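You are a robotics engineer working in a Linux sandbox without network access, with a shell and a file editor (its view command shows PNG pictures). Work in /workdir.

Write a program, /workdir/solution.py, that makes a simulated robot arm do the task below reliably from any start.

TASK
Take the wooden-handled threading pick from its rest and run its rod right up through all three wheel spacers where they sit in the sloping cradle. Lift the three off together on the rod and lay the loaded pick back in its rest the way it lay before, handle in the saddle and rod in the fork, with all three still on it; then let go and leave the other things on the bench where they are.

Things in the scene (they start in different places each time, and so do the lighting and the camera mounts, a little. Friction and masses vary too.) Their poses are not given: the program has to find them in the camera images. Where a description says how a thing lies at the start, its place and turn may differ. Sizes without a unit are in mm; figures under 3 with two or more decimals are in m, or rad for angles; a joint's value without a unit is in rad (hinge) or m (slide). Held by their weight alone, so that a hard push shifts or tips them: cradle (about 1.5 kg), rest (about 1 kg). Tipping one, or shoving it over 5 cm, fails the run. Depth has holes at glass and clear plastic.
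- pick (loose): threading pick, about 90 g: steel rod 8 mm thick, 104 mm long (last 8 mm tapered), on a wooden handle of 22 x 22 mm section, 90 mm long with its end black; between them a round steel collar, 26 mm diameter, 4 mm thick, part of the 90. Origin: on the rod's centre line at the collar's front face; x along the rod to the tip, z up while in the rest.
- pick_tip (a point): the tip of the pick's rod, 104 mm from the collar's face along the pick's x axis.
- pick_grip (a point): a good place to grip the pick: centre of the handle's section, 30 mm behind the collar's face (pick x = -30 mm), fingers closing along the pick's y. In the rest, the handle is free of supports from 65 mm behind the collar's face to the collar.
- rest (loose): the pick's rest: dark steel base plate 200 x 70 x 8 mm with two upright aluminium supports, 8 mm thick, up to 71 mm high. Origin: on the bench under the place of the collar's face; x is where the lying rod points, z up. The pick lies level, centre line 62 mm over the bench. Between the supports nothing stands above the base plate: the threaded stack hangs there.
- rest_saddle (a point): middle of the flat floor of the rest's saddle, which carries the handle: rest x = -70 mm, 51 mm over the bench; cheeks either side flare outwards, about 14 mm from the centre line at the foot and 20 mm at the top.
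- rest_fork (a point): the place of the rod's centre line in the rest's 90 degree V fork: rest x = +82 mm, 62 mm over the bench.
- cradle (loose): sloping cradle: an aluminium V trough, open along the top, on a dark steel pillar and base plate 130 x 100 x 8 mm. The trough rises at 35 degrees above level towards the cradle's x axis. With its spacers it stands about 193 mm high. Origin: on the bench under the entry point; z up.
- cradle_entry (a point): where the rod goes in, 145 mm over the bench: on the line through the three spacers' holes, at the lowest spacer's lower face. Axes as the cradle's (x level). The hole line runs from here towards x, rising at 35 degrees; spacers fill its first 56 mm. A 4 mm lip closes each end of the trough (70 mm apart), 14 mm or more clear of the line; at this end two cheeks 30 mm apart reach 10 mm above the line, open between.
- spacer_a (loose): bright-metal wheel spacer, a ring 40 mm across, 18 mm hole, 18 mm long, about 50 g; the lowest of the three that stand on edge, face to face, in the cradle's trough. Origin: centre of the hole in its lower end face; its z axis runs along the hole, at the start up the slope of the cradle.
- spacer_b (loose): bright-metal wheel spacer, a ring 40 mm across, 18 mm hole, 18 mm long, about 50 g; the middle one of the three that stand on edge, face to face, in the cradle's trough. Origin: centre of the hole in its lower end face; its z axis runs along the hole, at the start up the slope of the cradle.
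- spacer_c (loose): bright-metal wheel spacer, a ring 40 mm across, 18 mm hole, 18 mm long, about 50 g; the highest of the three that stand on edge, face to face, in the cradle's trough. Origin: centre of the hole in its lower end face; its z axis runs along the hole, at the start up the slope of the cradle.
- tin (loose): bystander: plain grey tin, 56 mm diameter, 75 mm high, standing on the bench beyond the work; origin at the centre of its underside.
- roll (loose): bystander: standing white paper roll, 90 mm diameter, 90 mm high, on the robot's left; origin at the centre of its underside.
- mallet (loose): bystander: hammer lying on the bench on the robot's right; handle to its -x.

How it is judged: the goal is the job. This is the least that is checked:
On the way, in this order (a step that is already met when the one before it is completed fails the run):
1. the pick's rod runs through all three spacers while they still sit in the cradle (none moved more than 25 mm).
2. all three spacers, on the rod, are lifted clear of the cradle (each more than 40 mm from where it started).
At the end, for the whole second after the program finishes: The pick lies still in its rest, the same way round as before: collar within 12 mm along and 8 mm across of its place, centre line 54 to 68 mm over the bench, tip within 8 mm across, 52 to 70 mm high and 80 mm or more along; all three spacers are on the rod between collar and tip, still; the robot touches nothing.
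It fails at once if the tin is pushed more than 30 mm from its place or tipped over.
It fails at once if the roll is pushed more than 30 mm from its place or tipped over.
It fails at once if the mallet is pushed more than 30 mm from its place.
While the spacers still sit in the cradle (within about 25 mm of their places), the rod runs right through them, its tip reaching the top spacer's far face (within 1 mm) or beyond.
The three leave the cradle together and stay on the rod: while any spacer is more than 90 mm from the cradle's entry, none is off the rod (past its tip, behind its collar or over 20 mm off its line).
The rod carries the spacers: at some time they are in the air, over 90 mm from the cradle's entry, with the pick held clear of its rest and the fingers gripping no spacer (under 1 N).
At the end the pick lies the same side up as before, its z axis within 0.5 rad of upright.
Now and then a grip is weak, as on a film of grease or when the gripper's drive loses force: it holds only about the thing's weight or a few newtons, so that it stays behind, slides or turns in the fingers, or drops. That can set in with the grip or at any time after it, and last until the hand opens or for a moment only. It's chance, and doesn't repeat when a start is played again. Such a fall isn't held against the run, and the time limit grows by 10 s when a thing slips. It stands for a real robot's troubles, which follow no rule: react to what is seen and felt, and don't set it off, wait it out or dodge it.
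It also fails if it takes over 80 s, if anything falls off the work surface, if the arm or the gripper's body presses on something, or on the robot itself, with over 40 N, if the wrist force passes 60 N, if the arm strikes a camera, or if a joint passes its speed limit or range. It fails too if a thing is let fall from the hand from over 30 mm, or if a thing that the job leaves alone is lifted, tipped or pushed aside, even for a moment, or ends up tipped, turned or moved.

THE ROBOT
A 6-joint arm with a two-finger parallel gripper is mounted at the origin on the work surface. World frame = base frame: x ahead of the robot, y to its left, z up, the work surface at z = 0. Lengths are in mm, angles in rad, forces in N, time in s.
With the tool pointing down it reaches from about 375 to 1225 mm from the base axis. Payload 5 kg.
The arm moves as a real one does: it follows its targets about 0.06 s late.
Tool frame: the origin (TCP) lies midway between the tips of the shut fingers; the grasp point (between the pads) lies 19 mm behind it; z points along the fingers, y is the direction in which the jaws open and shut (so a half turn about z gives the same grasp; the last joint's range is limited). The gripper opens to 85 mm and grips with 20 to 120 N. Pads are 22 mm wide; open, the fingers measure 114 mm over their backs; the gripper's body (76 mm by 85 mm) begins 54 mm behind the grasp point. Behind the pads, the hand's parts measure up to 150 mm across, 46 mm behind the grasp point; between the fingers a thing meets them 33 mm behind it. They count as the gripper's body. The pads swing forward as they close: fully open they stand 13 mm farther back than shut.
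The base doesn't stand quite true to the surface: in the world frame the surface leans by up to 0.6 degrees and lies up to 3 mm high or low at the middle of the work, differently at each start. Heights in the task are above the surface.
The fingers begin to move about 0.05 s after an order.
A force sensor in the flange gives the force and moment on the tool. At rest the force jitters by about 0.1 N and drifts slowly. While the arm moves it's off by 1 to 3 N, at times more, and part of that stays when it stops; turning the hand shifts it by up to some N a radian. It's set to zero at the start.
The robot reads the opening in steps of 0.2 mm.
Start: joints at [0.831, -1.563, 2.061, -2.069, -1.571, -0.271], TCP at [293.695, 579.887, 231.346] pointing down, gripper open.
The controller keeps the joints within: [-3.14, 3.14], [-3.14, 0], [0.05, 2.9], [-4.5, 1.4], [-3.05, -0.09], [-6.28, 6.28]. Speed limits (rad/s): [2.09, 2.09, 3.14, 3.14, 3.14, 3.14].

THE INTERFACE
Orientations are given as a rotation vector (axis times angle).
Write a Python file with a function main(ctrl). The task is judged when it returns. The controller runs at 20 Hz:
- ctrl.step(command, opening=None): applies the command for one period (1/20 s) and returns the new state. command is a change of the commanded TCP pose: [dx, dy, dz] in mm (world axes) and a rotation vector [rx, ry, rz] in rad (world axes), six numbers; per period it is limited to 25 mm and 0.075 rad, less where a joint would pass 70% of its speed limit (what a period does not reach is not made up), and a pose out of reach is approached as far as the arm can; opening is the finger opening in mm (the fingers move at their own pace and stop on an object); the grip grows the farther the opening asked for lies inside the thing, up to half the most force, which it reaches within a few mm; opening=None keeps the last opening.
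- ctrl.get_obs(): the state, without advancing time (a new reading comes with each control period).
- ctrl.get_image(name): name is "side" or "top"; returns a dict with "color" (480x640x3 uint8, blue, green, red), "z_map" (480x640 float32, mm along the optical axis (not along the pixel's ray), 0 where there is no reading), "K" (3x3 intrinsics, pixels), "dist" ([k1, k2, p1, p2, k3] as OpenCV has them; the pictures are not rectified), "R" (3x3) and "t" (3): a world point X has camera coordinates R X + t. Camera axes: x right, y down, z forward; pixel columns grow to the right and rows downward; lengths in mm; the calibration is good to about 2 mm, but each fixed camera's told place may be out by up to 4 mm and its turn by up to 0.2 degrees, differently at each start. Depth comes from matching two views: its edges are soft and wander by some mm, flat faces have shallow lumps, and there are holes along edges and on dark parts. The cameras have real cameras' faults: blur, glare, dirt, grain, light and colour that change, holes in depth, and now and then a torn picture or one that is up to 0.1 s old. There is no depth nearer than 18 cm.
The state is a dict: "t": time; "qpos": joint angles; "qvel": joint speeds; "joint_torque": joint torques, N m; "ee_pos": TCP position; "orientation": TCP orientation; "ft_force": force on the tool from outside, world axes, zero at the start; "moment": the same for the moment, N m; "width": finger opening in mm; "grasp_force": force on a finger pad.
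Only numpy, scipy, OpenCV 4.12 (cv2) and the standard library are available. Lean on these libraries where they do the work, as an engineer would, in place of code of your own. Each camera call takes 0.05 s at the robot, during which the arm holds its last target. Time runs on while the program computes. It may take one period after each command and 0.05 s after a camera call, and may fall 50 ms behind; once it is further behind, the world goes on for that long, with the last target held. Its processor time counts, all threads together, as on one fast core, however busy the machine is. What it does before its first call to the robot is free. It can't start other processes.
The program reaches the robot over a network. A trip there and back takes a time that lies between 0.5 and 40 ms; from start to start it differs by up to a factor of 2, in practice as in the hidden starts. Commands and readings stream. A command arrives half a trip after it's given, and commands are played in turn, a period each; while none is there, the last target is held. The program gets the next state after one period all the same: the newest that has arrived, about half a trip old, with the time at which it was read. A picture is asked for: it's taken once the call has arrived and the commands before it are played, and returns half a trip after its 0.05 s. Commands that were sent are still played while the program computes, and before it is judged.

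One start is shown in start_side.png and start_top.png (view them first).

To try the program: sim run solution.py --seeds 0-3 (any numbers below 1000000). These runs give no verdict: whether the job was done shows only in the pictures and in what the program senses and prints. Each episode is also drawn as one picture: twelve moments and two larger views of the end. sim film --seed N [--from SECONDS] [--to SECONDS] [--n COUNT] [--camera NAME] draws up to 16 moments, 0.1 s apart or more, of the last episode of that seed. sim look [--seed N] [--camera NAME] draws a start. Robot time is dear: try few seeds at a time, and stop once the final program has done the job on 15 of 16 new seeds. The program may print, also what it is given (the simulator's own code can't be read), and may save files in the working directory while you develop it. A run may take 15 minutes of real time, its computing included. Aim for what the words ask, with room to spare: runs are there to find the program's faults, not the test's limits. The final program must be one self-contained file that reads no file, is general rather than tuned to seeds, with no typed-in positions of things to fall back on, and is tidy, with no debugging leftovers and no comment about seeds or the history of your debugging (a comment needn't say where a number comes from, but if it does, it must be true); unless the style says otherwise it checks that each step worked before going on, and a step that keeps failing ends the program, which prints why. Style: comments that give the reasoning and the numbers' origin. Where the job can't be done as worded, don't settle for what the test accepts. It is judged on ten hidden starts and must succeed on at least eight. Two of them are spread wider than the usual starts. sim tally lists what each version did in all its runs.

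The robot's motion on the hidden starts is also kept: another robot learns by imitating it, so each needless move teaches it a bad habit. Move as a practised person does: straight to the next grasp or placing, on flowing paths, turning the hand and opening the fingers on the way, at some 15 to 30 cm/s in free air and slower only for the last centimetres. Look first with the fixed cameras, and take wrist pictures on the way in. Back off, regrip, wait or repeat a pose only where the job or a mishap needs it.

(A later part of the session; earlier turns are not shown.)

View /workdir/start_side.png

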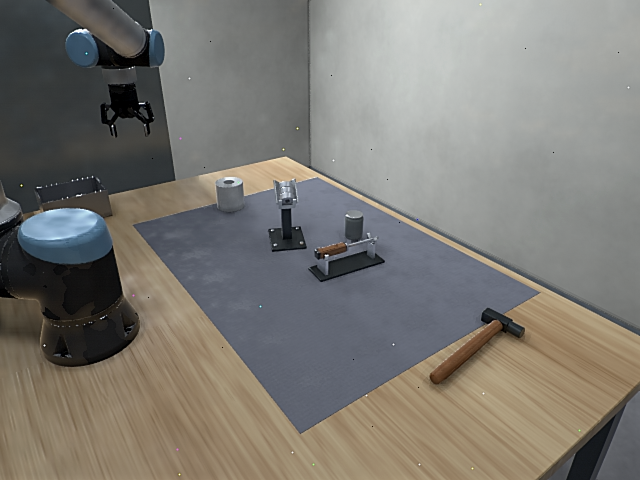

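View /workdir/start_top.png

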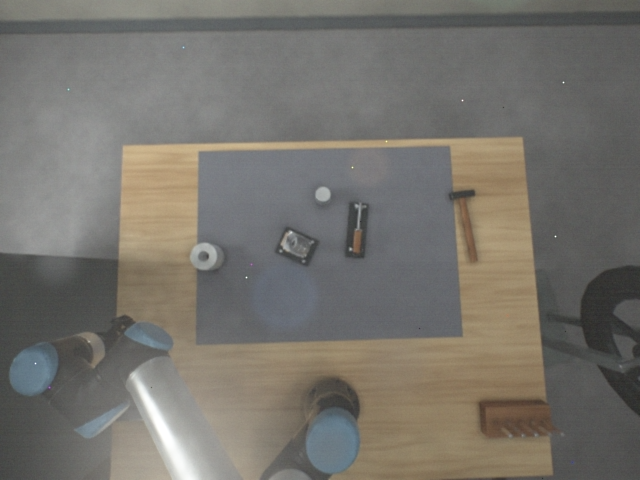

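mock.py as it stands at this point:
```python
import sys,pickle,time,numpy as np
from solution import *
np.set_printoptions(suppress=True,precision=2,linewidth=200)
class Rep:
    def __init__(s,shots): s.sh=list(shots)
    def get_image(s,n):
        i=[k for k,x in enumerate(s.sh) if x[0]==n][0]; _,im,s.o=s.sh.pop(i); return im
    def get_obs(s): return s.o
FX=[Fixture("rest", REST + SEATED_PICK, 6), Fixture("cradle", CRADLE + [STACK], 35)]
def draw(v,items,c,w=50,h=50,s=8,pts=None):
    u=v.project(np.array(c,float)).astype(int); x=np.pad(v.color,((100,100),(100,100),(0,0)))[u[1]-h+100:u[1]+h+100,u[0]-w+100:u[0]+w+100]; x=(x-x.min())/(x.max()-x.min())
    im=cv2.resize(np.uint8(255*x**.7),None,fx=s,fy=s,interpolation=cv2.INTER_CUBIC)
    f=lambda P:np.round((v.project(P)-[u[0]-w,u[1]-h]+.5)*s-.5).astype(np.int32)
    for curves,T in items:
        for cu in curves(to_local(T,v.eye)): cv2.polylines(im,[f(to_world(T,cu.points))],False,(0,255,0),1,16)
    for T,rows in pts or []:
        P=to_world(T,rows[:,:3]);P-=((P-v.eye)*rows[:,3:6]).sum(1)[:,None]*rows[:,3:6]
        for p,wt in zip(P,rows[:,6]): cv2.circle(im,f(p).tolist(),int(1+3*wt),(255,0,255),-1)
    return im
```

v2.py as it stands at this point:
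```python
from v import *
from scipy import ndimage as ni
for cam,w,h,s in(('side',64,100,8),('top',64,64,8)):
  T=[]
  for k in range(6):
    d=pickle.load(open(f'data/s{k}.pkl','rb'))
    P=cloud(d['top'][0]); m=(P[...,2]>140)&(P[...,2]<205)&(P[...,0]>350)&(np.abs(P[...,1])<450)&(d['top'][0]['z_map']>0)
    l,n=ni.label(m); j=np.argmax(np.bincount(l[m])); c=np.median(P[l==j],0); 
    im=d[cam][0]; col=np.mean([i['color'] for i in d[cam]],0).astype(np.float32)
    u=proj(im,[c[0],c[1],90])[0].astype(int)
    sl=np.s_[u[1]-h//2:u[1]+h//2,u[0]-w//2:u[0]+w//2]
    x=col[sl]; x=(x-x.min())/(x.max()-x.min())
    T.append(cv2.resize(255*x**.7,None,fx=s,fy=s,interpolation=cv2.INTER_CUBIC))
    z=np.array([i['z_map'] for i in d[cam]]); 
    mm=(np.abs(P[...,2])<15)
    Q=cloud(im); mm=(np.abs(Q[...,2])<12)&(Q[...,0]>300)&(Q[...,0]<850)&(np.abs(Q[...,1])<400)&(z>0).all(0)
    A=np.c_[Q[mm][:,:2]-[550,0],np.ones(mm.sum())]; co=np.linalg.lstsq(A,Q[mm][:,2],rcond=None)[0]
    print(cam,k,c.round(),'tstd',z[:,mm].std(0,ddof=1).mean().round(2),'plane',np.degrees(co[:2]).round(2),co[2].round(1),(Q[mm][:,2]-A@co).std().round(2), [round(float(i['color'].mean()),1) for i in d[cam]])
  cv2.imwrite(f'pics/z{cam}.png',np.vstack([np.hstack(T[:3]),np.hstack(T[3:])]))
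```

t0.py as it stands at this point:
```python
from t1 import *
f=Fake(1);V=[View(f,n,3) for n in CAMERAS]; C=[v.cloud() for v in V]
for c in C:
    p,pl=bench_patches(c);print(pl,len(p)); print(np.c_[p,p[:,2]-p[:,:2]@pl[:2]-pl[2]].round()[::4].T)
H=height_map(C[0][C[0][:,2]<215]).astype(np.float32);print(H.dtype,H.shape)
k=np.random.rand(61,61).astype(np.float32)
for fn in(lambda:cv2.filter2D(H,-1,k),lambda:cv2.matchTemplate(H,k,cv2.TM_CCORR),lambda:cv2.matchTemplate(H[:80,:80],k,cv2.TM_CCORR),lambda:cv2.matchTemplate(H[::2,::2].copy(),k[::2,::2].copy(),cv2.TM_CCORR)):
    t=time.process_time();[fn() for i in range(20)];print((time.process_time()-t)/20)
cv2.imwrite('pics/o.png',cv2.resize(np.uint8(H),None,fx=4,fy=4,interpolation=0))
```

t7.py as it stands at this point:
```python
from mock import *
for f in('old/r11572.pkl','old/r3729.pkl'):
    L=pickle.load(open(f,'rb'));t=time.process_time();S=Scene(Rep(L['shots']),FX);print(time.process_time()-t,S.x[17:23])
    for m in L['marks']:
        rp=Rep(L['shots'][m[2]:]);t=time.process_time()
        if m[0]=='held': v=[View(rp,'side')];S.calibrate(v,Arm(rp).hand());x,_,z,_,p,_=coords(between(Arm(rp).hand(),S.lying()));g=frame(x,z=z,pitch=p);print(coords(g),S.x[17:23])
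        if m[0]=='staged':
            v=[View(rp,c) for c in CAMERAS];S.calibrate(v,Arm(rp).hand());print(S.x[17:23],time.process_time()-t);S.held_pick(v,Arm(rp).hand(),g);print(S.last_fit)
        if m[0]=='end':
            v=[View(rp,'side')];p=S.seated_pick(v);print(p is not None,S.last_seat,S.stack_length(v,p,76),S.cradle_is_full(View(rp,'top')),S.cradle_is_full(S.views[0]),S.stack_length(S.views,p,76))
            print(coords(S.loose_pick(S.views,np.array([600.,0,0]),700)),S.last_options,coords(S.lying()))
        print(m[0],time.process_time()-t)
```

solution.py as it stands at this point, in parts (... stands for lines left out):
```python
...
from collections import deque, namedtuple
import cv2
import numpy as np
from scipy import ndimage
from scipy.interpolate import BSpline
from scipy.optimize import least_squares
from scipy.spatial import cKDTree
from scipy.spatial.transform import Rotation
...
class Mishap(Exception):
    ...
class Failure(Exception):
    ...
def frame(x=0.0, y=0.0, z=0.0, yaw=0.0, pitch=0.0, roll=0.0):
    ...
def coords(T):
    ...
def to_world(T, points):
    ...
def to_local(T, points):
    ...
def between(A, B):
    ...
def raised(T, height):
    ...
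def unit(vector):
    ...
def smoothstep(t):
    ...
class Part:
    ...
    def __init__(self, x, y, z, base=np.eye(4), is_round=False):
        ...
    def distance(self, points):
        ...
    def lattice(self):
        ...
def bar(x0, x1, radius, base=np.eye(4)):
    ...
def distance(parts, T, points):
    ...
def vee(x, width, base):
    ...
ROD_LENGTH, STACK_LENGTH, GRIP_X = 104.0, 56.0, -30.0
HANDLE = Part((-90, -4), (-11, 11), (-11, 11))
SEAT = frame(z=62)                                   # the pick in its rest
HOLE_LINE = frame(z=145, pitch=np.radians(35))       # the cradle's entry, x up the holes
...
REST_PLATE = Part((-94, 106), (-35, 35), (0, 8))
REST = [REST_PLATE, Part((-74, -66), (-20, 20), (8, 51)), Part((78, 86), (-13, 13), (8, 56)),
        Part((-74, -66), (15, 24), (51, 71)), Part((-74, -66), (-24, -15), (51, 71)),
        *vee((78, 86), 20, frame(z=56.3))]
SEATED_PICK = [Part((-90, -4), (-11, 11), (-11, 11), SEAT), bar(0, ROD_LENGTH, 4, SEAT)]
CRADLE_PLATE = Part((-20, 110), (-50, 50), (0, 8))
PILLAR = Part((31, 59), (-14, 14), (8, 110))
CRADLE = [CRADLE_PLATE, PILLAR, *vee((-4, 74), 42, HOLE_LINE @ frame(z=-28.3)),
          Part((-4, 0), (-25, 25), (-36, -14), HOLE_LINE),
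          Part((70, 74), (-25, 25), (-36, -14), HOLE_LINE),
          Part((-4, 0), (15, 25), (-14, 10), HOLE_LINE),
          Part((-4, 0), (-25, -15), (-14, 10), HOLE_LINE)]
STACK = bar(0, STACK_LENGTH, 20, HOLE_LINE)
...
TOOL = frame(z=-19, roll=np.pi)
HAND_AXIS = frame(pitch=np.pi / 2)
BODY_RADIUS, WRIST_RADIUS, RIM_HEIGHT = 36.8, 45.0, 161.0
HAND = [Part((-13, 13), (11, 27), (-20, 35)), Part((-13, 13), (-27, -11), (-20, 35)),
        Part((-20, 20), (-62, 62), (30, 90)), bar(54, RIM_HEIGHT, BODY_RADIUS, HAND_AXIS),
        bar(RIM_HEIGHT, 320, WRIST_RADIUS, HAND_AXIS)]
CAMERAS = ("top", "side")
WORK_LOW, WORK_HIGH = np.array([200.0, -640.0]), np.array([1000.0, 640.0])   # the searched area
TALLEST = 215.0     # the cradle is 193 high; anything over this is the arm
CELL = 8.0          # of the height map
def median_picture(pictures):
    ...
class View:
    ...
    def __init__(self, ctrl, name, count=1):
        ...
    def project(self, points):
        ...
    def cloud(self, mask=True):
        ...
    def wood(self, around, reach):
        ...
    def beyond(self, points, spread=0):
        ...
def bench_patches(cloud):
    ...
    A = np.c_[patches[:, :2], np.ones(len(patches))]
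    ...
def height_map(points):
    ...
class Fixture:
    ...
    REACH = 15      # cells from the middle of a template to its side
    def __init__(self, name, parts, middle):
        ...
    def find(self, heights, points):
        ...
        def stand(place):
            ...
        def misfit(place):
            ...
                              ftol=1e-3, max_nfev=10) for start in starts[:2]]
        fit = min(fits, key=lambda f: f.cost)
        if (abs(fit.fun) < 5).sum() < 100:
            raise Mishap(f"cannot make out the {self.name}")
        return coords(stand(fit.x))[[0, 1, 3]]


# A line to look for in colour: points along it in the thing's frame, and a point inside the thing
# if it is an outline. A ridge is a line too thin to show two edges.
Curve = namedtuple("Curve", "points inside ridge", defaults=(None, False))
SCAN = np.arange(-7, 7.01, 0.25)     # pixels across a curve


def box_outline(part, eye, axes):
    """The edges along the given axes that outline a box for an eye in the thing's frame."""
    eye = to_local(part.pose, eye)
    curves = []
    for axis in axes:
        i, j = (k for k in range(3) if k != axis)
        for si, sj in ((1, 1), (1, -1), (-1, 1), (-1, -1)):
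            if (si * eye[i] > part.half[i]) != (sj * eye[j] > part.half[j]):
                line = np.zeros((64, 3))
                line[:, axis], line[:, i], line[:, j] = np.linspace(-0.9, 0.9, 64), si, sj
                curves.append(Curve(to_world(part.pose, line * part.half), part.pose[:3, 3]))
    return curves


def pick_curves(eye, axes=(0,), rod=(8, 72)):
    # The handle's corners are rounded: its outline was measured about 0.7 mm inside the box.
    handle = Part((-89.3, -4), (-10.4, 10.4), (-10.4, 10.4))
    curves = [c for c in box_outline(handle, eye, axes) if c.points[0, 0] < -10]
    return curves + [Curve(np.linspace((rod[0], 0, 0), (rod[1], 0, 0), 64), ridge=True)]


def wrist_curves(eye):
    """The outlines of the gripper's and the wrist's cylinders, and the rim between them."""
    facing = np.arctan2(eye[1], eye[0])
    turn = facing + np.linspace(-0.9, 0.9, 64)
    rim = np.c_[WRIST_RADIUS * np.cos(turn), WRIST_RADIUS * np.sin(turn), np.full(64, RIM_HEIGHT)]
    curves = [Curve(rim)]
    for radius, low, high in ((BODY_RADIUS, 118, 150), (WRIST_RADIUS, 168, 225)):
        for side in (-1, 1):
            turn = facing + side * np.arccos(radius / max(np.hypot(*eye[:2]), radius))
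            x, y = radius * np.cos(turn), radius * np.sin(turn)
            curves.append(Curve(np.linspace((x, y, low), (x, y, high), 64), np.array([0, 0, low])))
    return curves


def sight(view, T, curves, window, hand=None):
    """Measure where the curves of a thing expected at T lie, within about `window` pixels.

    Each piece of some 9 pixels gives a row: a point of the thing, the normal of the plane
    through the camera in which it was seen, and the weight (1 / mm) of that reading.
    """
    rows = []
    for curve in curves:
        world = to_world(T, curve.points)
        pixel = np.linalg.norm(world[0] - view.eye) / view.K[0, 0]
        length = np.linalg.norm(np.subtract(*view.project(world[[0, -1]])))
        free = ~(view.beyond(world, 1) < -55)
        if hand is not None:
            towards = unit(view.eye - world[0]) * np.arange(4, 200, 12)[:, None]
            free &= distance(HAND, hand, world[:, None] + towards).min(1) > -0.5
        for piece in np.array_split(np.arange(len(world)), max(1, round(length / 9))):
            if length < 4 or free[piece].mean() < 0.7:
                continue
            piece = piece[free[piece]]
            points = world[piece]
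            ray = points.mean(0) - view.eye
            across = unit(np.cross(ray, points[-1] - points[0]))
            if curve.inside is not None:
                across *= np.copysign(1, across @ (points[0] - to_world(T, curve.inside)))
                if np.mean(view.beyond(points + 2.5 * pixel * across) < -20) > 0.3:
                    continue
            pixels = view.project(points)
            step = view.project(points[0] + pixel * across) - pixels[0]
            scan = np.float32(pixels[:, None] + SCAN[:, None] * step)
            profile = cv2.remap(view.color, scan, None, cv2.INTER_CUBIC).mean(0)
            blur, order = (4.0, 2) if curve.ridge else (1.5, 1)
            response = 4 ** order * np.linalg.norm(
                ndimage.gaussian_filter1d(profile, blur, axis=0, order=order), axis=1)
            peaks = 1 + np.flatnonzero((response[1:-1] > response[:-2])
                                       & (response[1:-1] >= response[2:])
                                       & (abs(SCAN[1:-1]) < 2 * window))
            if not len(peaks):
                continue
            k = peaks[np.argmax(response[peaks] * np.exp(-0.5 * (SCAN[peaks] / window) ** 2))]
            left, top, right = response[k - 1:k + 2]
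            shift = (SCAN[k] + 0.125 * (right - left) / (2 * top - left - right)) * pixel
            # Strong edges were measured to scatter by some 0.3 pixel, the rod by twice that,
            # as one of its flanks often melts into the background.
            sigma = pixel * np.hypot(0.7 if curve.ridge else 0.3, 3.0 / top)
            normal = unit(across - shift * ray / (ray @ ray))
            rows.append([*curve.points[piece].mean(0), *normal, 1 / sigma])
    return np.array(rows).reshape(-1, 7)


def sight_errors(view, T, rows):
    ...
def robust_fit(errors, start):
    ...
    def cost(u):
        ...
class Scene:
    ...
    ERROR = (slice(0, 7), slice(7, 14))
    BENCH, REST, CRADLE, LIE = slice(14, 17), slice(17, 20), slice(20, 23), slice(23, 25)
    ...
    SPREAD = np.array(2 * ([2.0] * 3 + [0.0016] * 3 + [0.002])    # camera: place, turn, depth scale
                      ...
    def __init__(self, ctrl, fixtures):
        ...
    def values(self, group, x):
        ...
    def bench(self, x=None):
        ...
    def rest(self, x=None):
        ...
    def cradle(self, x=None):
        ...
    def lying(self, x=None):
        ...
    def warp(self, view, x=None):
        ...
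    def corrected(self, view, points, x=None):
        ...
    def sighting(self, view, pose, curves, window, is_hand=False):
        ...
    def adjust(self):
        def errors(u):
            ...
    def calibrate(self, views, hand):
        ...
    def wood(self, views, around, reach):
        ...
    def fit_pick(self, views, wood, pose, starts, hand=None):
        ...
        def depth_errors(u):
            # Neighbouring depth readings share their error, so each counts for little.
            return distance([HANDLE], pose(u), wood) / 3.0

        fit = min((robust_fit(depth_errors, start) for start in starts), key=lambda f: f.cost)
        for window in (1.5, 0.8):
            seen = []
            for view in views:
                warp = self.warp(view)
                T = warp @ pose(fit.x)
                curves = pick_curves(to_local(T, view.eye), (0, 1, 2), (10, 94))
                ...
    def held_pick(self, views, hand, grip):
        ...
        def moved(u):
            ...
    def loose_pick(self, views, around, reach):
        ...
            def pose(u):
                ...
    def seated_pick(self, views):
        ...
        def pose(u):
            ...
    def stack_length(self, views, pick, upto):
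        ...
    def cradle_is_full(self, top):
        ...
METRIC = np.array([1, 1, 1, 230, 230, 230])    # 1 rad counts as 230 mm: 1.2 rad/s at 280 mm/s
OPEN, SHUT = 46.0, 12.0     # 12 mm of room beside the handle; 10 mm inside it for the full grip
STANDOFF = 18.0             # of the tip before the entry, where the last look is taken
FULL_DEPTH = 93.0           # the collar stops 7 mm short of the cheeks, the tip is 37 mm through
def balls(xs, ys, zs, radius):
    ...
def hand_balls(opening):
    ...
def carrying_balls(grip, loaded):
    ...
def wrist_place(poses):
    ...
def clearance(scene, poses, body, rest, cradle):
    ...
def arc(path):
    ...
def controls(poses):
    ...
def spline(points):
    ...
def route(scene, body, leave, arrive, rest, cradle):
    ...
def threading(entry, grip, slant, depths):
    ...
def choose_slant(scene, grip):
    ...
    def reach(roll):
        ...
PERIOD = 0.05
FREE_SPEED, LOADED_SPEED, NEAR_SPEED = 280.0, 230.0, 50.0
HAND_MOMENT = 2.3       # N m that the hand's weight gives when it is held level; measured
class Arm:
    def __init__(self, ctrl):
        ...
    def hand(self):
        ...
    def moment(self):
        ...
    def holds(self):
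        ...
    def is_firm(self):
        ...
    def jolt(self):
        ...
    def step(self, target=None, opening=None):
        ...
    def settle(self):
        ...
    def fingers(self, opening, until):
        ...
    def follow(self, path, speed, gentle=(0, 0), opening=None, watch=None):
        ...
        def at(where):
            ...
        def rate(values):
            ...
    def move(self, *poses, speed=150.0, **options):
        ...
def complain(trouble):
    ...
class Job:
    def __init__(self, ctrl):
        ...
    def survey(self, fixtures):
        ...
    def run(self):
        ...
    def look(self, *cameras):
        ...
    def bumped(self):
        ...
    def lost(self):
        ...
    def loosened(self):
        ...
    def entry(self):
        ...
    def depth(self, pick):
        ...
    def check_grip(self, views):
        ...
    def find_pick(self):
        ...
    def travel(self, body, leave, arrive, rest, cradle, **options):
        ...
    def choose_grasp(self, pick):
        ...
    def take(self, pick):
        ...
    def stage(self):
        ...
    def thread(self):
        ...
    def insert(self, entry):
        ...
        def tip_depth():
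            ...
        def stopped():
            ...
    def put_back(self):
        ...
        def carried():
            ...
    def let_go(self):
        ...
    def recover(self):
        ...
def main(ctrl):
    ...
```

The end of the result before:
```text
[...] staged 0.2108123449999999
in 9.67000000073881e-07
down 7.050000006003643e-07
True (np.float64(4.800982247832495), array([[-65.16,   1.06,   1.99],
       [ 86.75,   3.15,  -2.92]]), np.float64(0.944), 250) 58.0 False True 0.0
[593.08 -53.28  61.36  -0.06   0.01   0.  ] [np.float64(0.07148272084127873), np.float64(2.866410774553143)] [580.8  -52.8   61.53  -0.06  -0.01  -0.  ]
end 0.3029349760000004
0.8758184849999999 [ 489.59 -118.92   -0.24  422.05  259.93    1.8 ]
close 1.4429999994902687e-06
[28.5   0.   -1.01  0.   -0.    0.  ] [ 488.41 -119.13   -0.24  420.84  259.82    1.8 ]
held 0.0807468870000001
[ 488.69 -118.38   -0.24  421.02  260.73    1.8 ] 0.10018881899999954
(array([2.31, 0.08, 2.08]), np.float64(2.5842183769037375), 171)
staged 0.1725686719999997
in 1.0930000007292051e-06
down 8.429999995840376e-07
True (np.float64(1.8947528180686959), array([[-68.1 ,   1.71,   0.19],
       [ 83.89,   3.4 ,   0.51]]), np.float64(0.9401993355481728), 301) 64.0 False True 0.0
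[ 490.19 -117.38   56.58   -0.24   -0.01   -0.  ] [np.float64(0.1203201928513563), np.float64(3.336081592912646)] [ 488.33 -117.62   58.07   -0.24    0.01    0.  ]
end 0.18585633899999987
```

```bash
cd /workdir; cat > t8.py <<'E'
from mock import *
class Fake:
    def __init__(s,k): s.d=pickle.load(open(f'data/s{k}.pkl','rb')); s.i=0
    def get_image(s,n): s.i+=1; return s.d[n][s.i%len(s.d[n])]
if __name__=='__main__':
  rows=[]
  xs=np.arange(-120,130,.3)
  for k in range(6):
    S=Scene(Fake(k),FX);rr=[]
    for v in S.views:
        T=S.warp(v)@S.rest();G=lambda f,ys:np.array([[f(x,y) for x in xs] for y in ys])
        if v.camera==0: P=np.vstack([G(lambda x,y:(x,y,73),np.arange(-16,16,.4)),G(lambda x,y:(x,y,8),np.arange(-42,-18,.4)),G(lambda x,y:(x,y,8),np.arange(18,42,.4))])
        else: P=np.vstack([G(lambda x,y:(x,-11,y),np.arange(80,48,-.4)),G(lambda x,y:(x,-13,y),np.arange(40,16,-.4)),G(lambda x,y:(x,-35,y),np.arange(16,-8,-.4))])
        im=cv2.remap(v.color,np.float32(v.project(to_world(T,P))),None,cv2.INTER_CUBIC);im=np.uint8(np.clip(255*(im.clip(0)/np.percentile(im,99))**.8,0,255))
        for x,a,b in((-90,0,80),(-4,0,80),(104,0,80),(-94,140,200),(106,140,200),(-66,80,140),(86,80,140)): c=int((x+120)/.3);im[a:b:2,c]=(0,255,0)
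        rr.append(im)
    rows.append(np.hstack(rr))
  cv2.imwrite('pics/o.png',np.vstack(rows))
  rows=[]
  for f in('old/r11572.pkl','old/r3729.pkl'):
    L=pickle.load(open(f,'rb'));S=Scene(Rep(L['shots']),FX);rr=[]
    for m in L['marks']:
        rp=Rep(L['shots'][m[2]:])
        if m[0] in('held','staged'):
            V=[View(rp,c) for c in (CAMERAS if m[0]=='staged' else ['side'])];H=Arm(rp).hand();S.calibrate(V,H)
            if m[0]=='held':x,_,z,_,p,_=coords(between(H,S.lying()));g=frame(x,z=z,pitch=p)
            for v,sg in zip(V,S.sightings[-len(V):]):
                W=S.warp(v);cu=lambda e:pick_curves(e,(0,1,2),(10,94))
                rr.append(draw(v,[(wrist_curves,W@H),(cu,W@H@g)],to_world(H,[15,0,85]),50,60,6,[(W@H,sg[2]),(W@H@g,sight(v,W@H@g,cu(to_local(H@g,v.eye)),1.5,W@H))]))
    rows.append(np.hstack(rr))
  cv2.imwrite('pics/o2.png',np.vstack(rows))
E
export OPENBLAS_NUM_THREADS=1; python3 t8.py
```

View /workdir/pics/o.png

View /workdir/pics/o2.png

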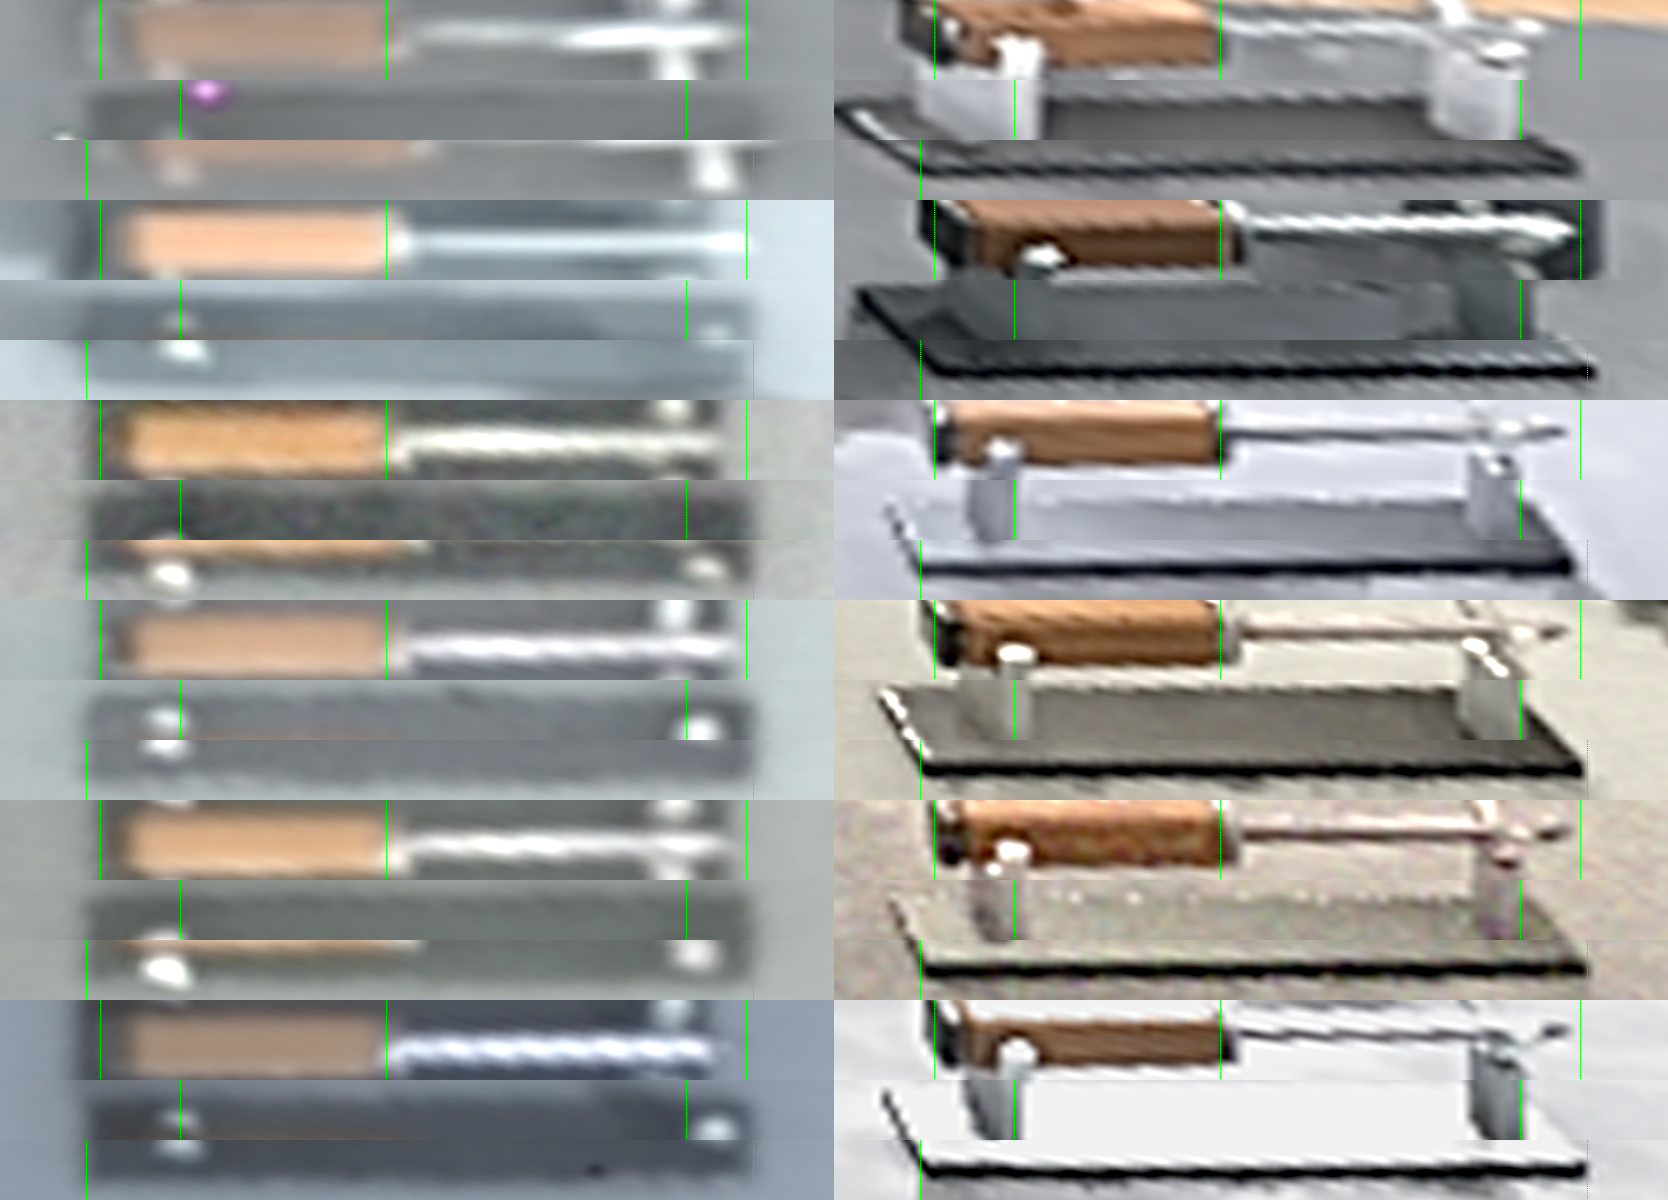

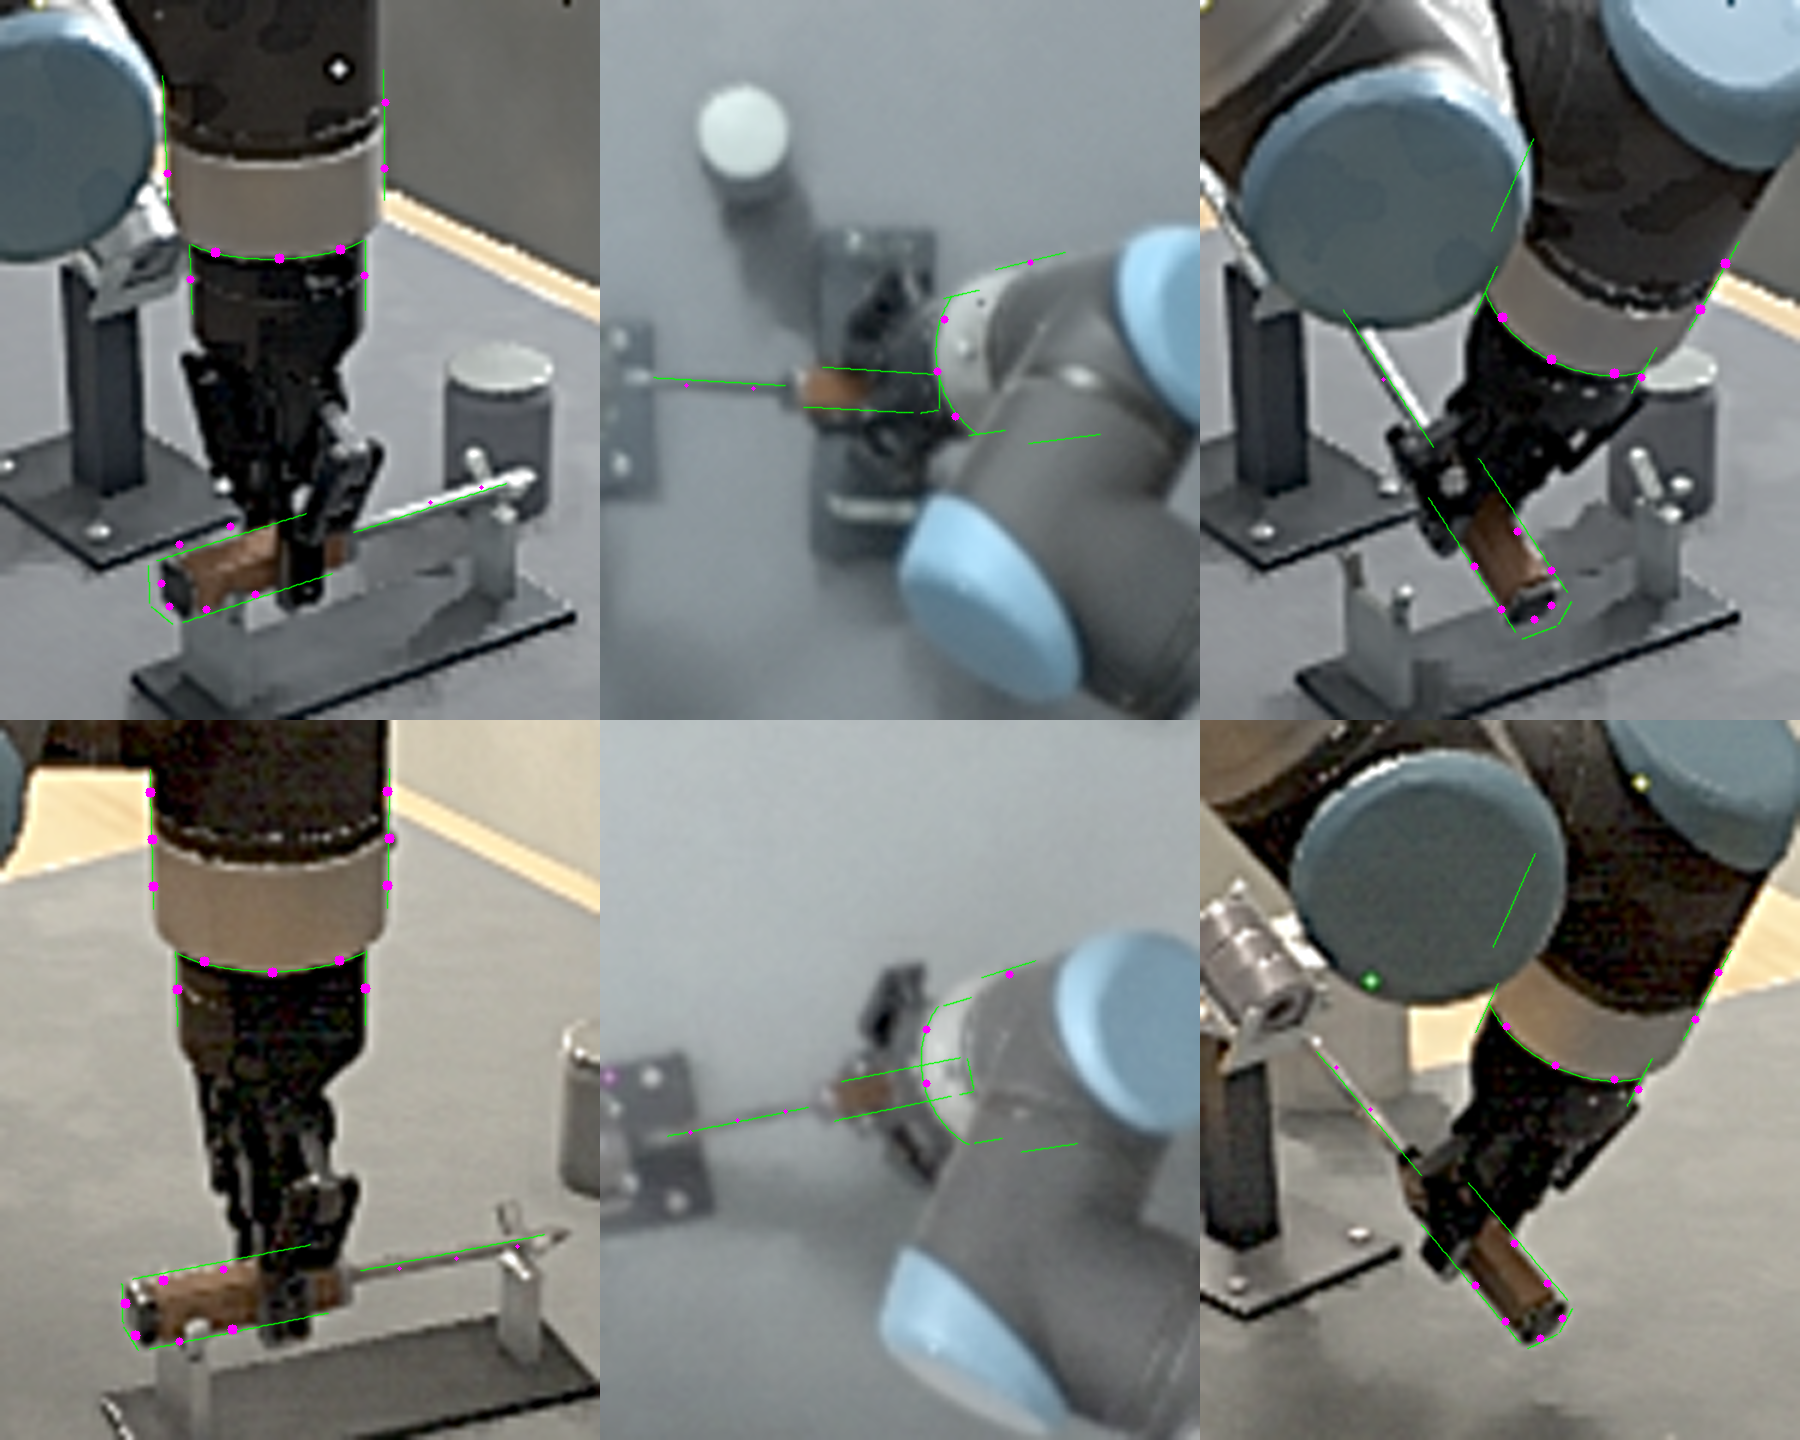

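```bash
cd /workdir; python3 - <<'E'
s=open('solution.py').read()
def rep(a,b,n=1):
    global s
    assert s.count(a)>=1,a
    s=s.replace(a,b) if n==0 else s.replace(a,b,n)
rep('''# A line to look for in colour: points along it in the thing's frame, and a point inside the thing
# if it is an outline. A ridge is a line too thin to show two edges.
Curve = namedtuple("Curve", "points inside ridge", defaults=(None, False))''','''# A line to look for in colour: points along it in the thing's frame, a point on its inner side if
# it has one, and its kind: any "edge", the edge of "wood", or a "ridge" too thin to show two edges.
Curve = namedtuple("Curve", "points inside kind", defaults=(None, "edge"))''')
a=s.index("def pick_curves");b=s.index("def wrist_curves")
s=s[:a]+'''def pick_curves(eye, rod_end=72):
    """The wood's outline, its two ends on the faces turned to the eye, and the rod."""
    # Measured: the black end is 8 mm long, and the rounded corners show 0.6 mm inside the section.
    wood = Part((-82, -4), (-10.4, 10.4), (-10.4, 10.4))
    curves = [curve._replace(kind="wood") for curve in box_outline(wood, eye, (0,))]
    for normal in np.array([(0, 0, 1), (0, 1, 0), (0, -1, 0)]):
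        if normal @ unit(eye) > 0.3:
            line = np.linspace(11 * normal - 9 * np.cross(normal, (1, 0, 0)),
                               11 * normal + 9 * np.cross(normal, (1, 0, 0)), 16)
            curves += [Curve(line + (x, 0, 0), 11 * normal + (-43, 0, 0), "wood") for x in (-82, -4)]
    return curves + [Curve(np.linspace((10, 0, 0), (rod_end, 0, 0), 64), kind="ridge")]


'''+s[b:]
rep("np.linspace(-0.9, 0.9, 64)\n    rim","np.linspace(-1.2, 1.2, 64)\n    rim")
rep('''    for radius, low, high in ((BODY_RADIUS, 118, 150), (WRIST_RADIUS, 168, 225)):
''','''    cylinders = [(WRIST_RADIUS, 168, 255)]
    if eye[2] - RIM_HEIGHT < 0.6 * np.hypot(*eye[:2]):      # else the wrist covers the gripper
        cylinders.append((BODY_RADIUS, 118, 146))
    for radius, low, high in cylinders:
''')
rep("if length < 4 or","if length < 3 or")
rep('''            blur, order = (4.0, 2) if curve.ridge else (1.5, 1)
            response = 4 ** order * np.linalg.norm(
                ndimage.gaussian_filter1d(profile, blur, axis=0, order=order), axis=1)
''','''            if curve.kind == "ridge":
                response = 16 * np.linalg.norm(ndimage.gaussian_filter1d(profile, 4, 0, 2), axis=1)
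            elif curve.kind == "wood":      # red less blue falls off outwards, whatever the shading
                response = 4 * ndimage.gaussian_filter1d(profile[:, 0] - profile[:, 2], 2, 0, 1)
            else:
                response = 4 * np.linalg.norm(ndimage.gaussian_filter1d(profile, 1.5, 0, 1), axis=1)
''')
rep("& (abs(SCAN[1:-1]) < 2 * window))","& (response[1:-1] > 0) & (abs(SCAN[1:-1]) < 2 * window))")
rep('0.7 if curve.ridge else 0.3','0.7 if curve.kind == "ridge" else 0.3')
rep("pick_curves(to_local(T, view.eye), (0, 1, 2), (10, 94))","pick_curves(to_local(T, view.eye), rod_end=94)")
open('solution.py','w').write(s)
E
sed -i 's/pick_curves(e,(0,1,2),(10,94))/pick_curves(e,94)/' t8.py
cat > t9.py <<'E'
from t8 import *
R={}
for k in range(6):
    t=time.process_time();S=Scene(Fake(k),FX);print(k,S.x[17:25],time.process_time()-t)
    for i in(3,7):
        v,pose,rows=S.sightings[i];e=-sight_errors(v,S.warp(v)@pose(S.x),rows)/rows[:,6]
        print('  ',v.camera,'ends',[(int(r[0]),round(float(q),1),round(float(1/r[6]),1)) for r,q in zip(rows,e) if r[0] in(-82,-4)],'sides',np.array([q for r,q in zip(rows,e) if -81<r[0]<-5]),'rod',e[rows[:,0]>0])
E
export OPENBLAS_NUM_THREADS=1; python3 t7.py; python3 t9.py
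```

```text
1.545139576 [582.28 -53.47  -0.07 583.97  99.76   1.57]
close 3.08800000015097e-06
[29.64  0.    0.09  0.   -0.    0.  ] [582.61 -53.82  -0.07 584.45  99.43   1.57]
held 0.11258880899999957
[583.28 -53.35  -0.07 585.05  99.97   1.57] 0.11474465199999972
(array([ 3.96, -0.73,  1.29]), np.float64(2.863173154411885), 171)
staged 0.19150744099999972
in 1.1300000002378852e-06
down 6.130000000936775e-07
True (np.float64(-0.04163222181288768), array([[-69.98,   0.12,   0.76],
       [ 81.88,   5.42,  -3.11]]), np.float64(0.956), 250) 60.0 False True 0.0
[584.33 -52.71  60.62  -0.05  -0.    -0.  ] [np.float64(0.14554545773088282), np.float64(3.2709931862247688)] [583.88 -53.28  61.43  -0.06  -0.01  -0.  ]
end 0.25483274499999986
0.933383836 [ 489.76 -118.98   -0.23  422.18  260.27    1.8 ]
close 2.666000000317581e-06
[28.65  0.   -1.24  0.   -0.    0.  ] [ 488.49 -119.46   -0.23  420.9   259.97    1.8 ]
held 0.13534278099999986
[ 489.   -118.67   -0.23  421.35  260.93    1.8 ] 0.11714532599999972
(array([1.64, 0.02, 2.36]), np.float64(2.07507217920423), 171)
staged 0.20787181600000038
in 1.3010000001756339e-06
down 7.690000005666775e-07
True (np.float64(0.3898620153227095), array([[-69.6 ,   1.82,  -0.73],
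       [ 82.38,   4.15,  -2.16]]), np.float64(0.946843853820598), 301) 66.0 False True 0.0
[ 489.23 -117.33   55.45   -0.23   -0.01    0.  ] [np.float64(0.13563000657687474), np.float64(3.4036857242854444)] [ 488.56 -118.19   57.88   -0.23    0.01    0.  ]
end 0.2502507859999996
0 [ 540.52  307.87    0.16  580.67 -275.39    1.17   -0.12    0.  ] 0.911382967
   0 ends [(-82, -1.4, 1.5), (-4, -0.2, 1.5)] sides [-1.16 -0.7   0.26 -0.17] rod [ 0.73 -1.02]
   1 ends [(-82, 1.1, 1.1), (-4, -0.5, 1.1), (-82, -0.5, 1.1), (-4, -1.3, 1.0)] sides [-0.75 -0.91 -1.76 -1.85] rod [-0.97 -0.59]
1 [582.55 -53.36  -0.07 584.04  99.87   1.56   0.03   0.  ] 0.9615103380000003
   0 ends [(-82, -0.1, 1.4), (-4, -1.1, 1.3)] sides [0.59 1.2  0.57 0.39] rod [-0.54 -0.59]
   1 ends [(-82, -0.9, 0.9), (-4, -0.9, 0.8), (-82, -1.1, 1.0), (-4, 0.4, 0.9)] sides [-1.42 -1.57 -1.75 -1.52 -0.96 -1.15] rod [-1.7  -1.48]
2 [ 599.15  161.84   -0.32  443.87 -262.62    0.9     0.73   -0.  ] 1.244841918
   0 ends [(-82, -0.8, 1.3), (-4, -0.9, 1.4)] sides [ 0.29  2.03 -0.68 -1.12] rod [-1.05 -1.37]
   1 ends [(-82, -1.1, 1.0), (-4, -0.0, 1.0)] sides [-1.48 -2.06 -1.85 -2.77 -1.81 -1.97] rod [1.92 2.  ]
3 [ 489.71 -118.9    -0.23  422.14  260.34    1.8     0.5    -0.  ] 0.9699817749999999
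   0 ends [(-82, -1.4, 1.4), (-4, -0.5, 1.4)] sides [ 1.26  1.04 -0.81 -0.56] rod [-1.35 -1.14]
   1 ends [(-82, -1.4, 1.0), (-4, -1.6, 0.8), (-82, -0.8, 1.0), (-4, -1.4, 1.0)] sides [-1.37 -1.32 -1.39 -2.01 -2.14] rod [2.29 2.38 2.53]
4 [513.26  91.94  -0.23 690.3  -67.5    1.38   1.02  -0.  ] 0.9415248929999995
   0 ends [(-82, -0.7, 1.3), (-4, -1.1, 1.3)] sides [ 1.91  2.29 -1.59 -1.52] rod [-1.68 -1.49]
   1 ends [(-82, -0.8, 1.1), (-4, -0.3, 0.9), (-82, -1.8, 1.0), (-4, -0.0, 1.0)] sides [-1.12 -1.55 -1.21 -2.19 -2.81 -1.04] rod [2.14 2.49]
5 [ 564.91 -132.75   -0.32  394.81  276.09    1.56    1.21    0.  ] 1.192303464
   0 ends [(-82, -0.7, 1.5), (-4, -1.5, 1.3)] sides [1.15 0.86 0.44 0.2 ] rod [-1.21 -1.17]
   1 ends [(-82, 0.1, 0.9), (-4, 1.1, 2.0), (-82, -1.2, 0.9), (-4, 0.2, 0.8)] sides [-1.27  1.34  0.96 -1.28 -1.25 -1.53] rod [-2.02 -2.   -1.79]
```

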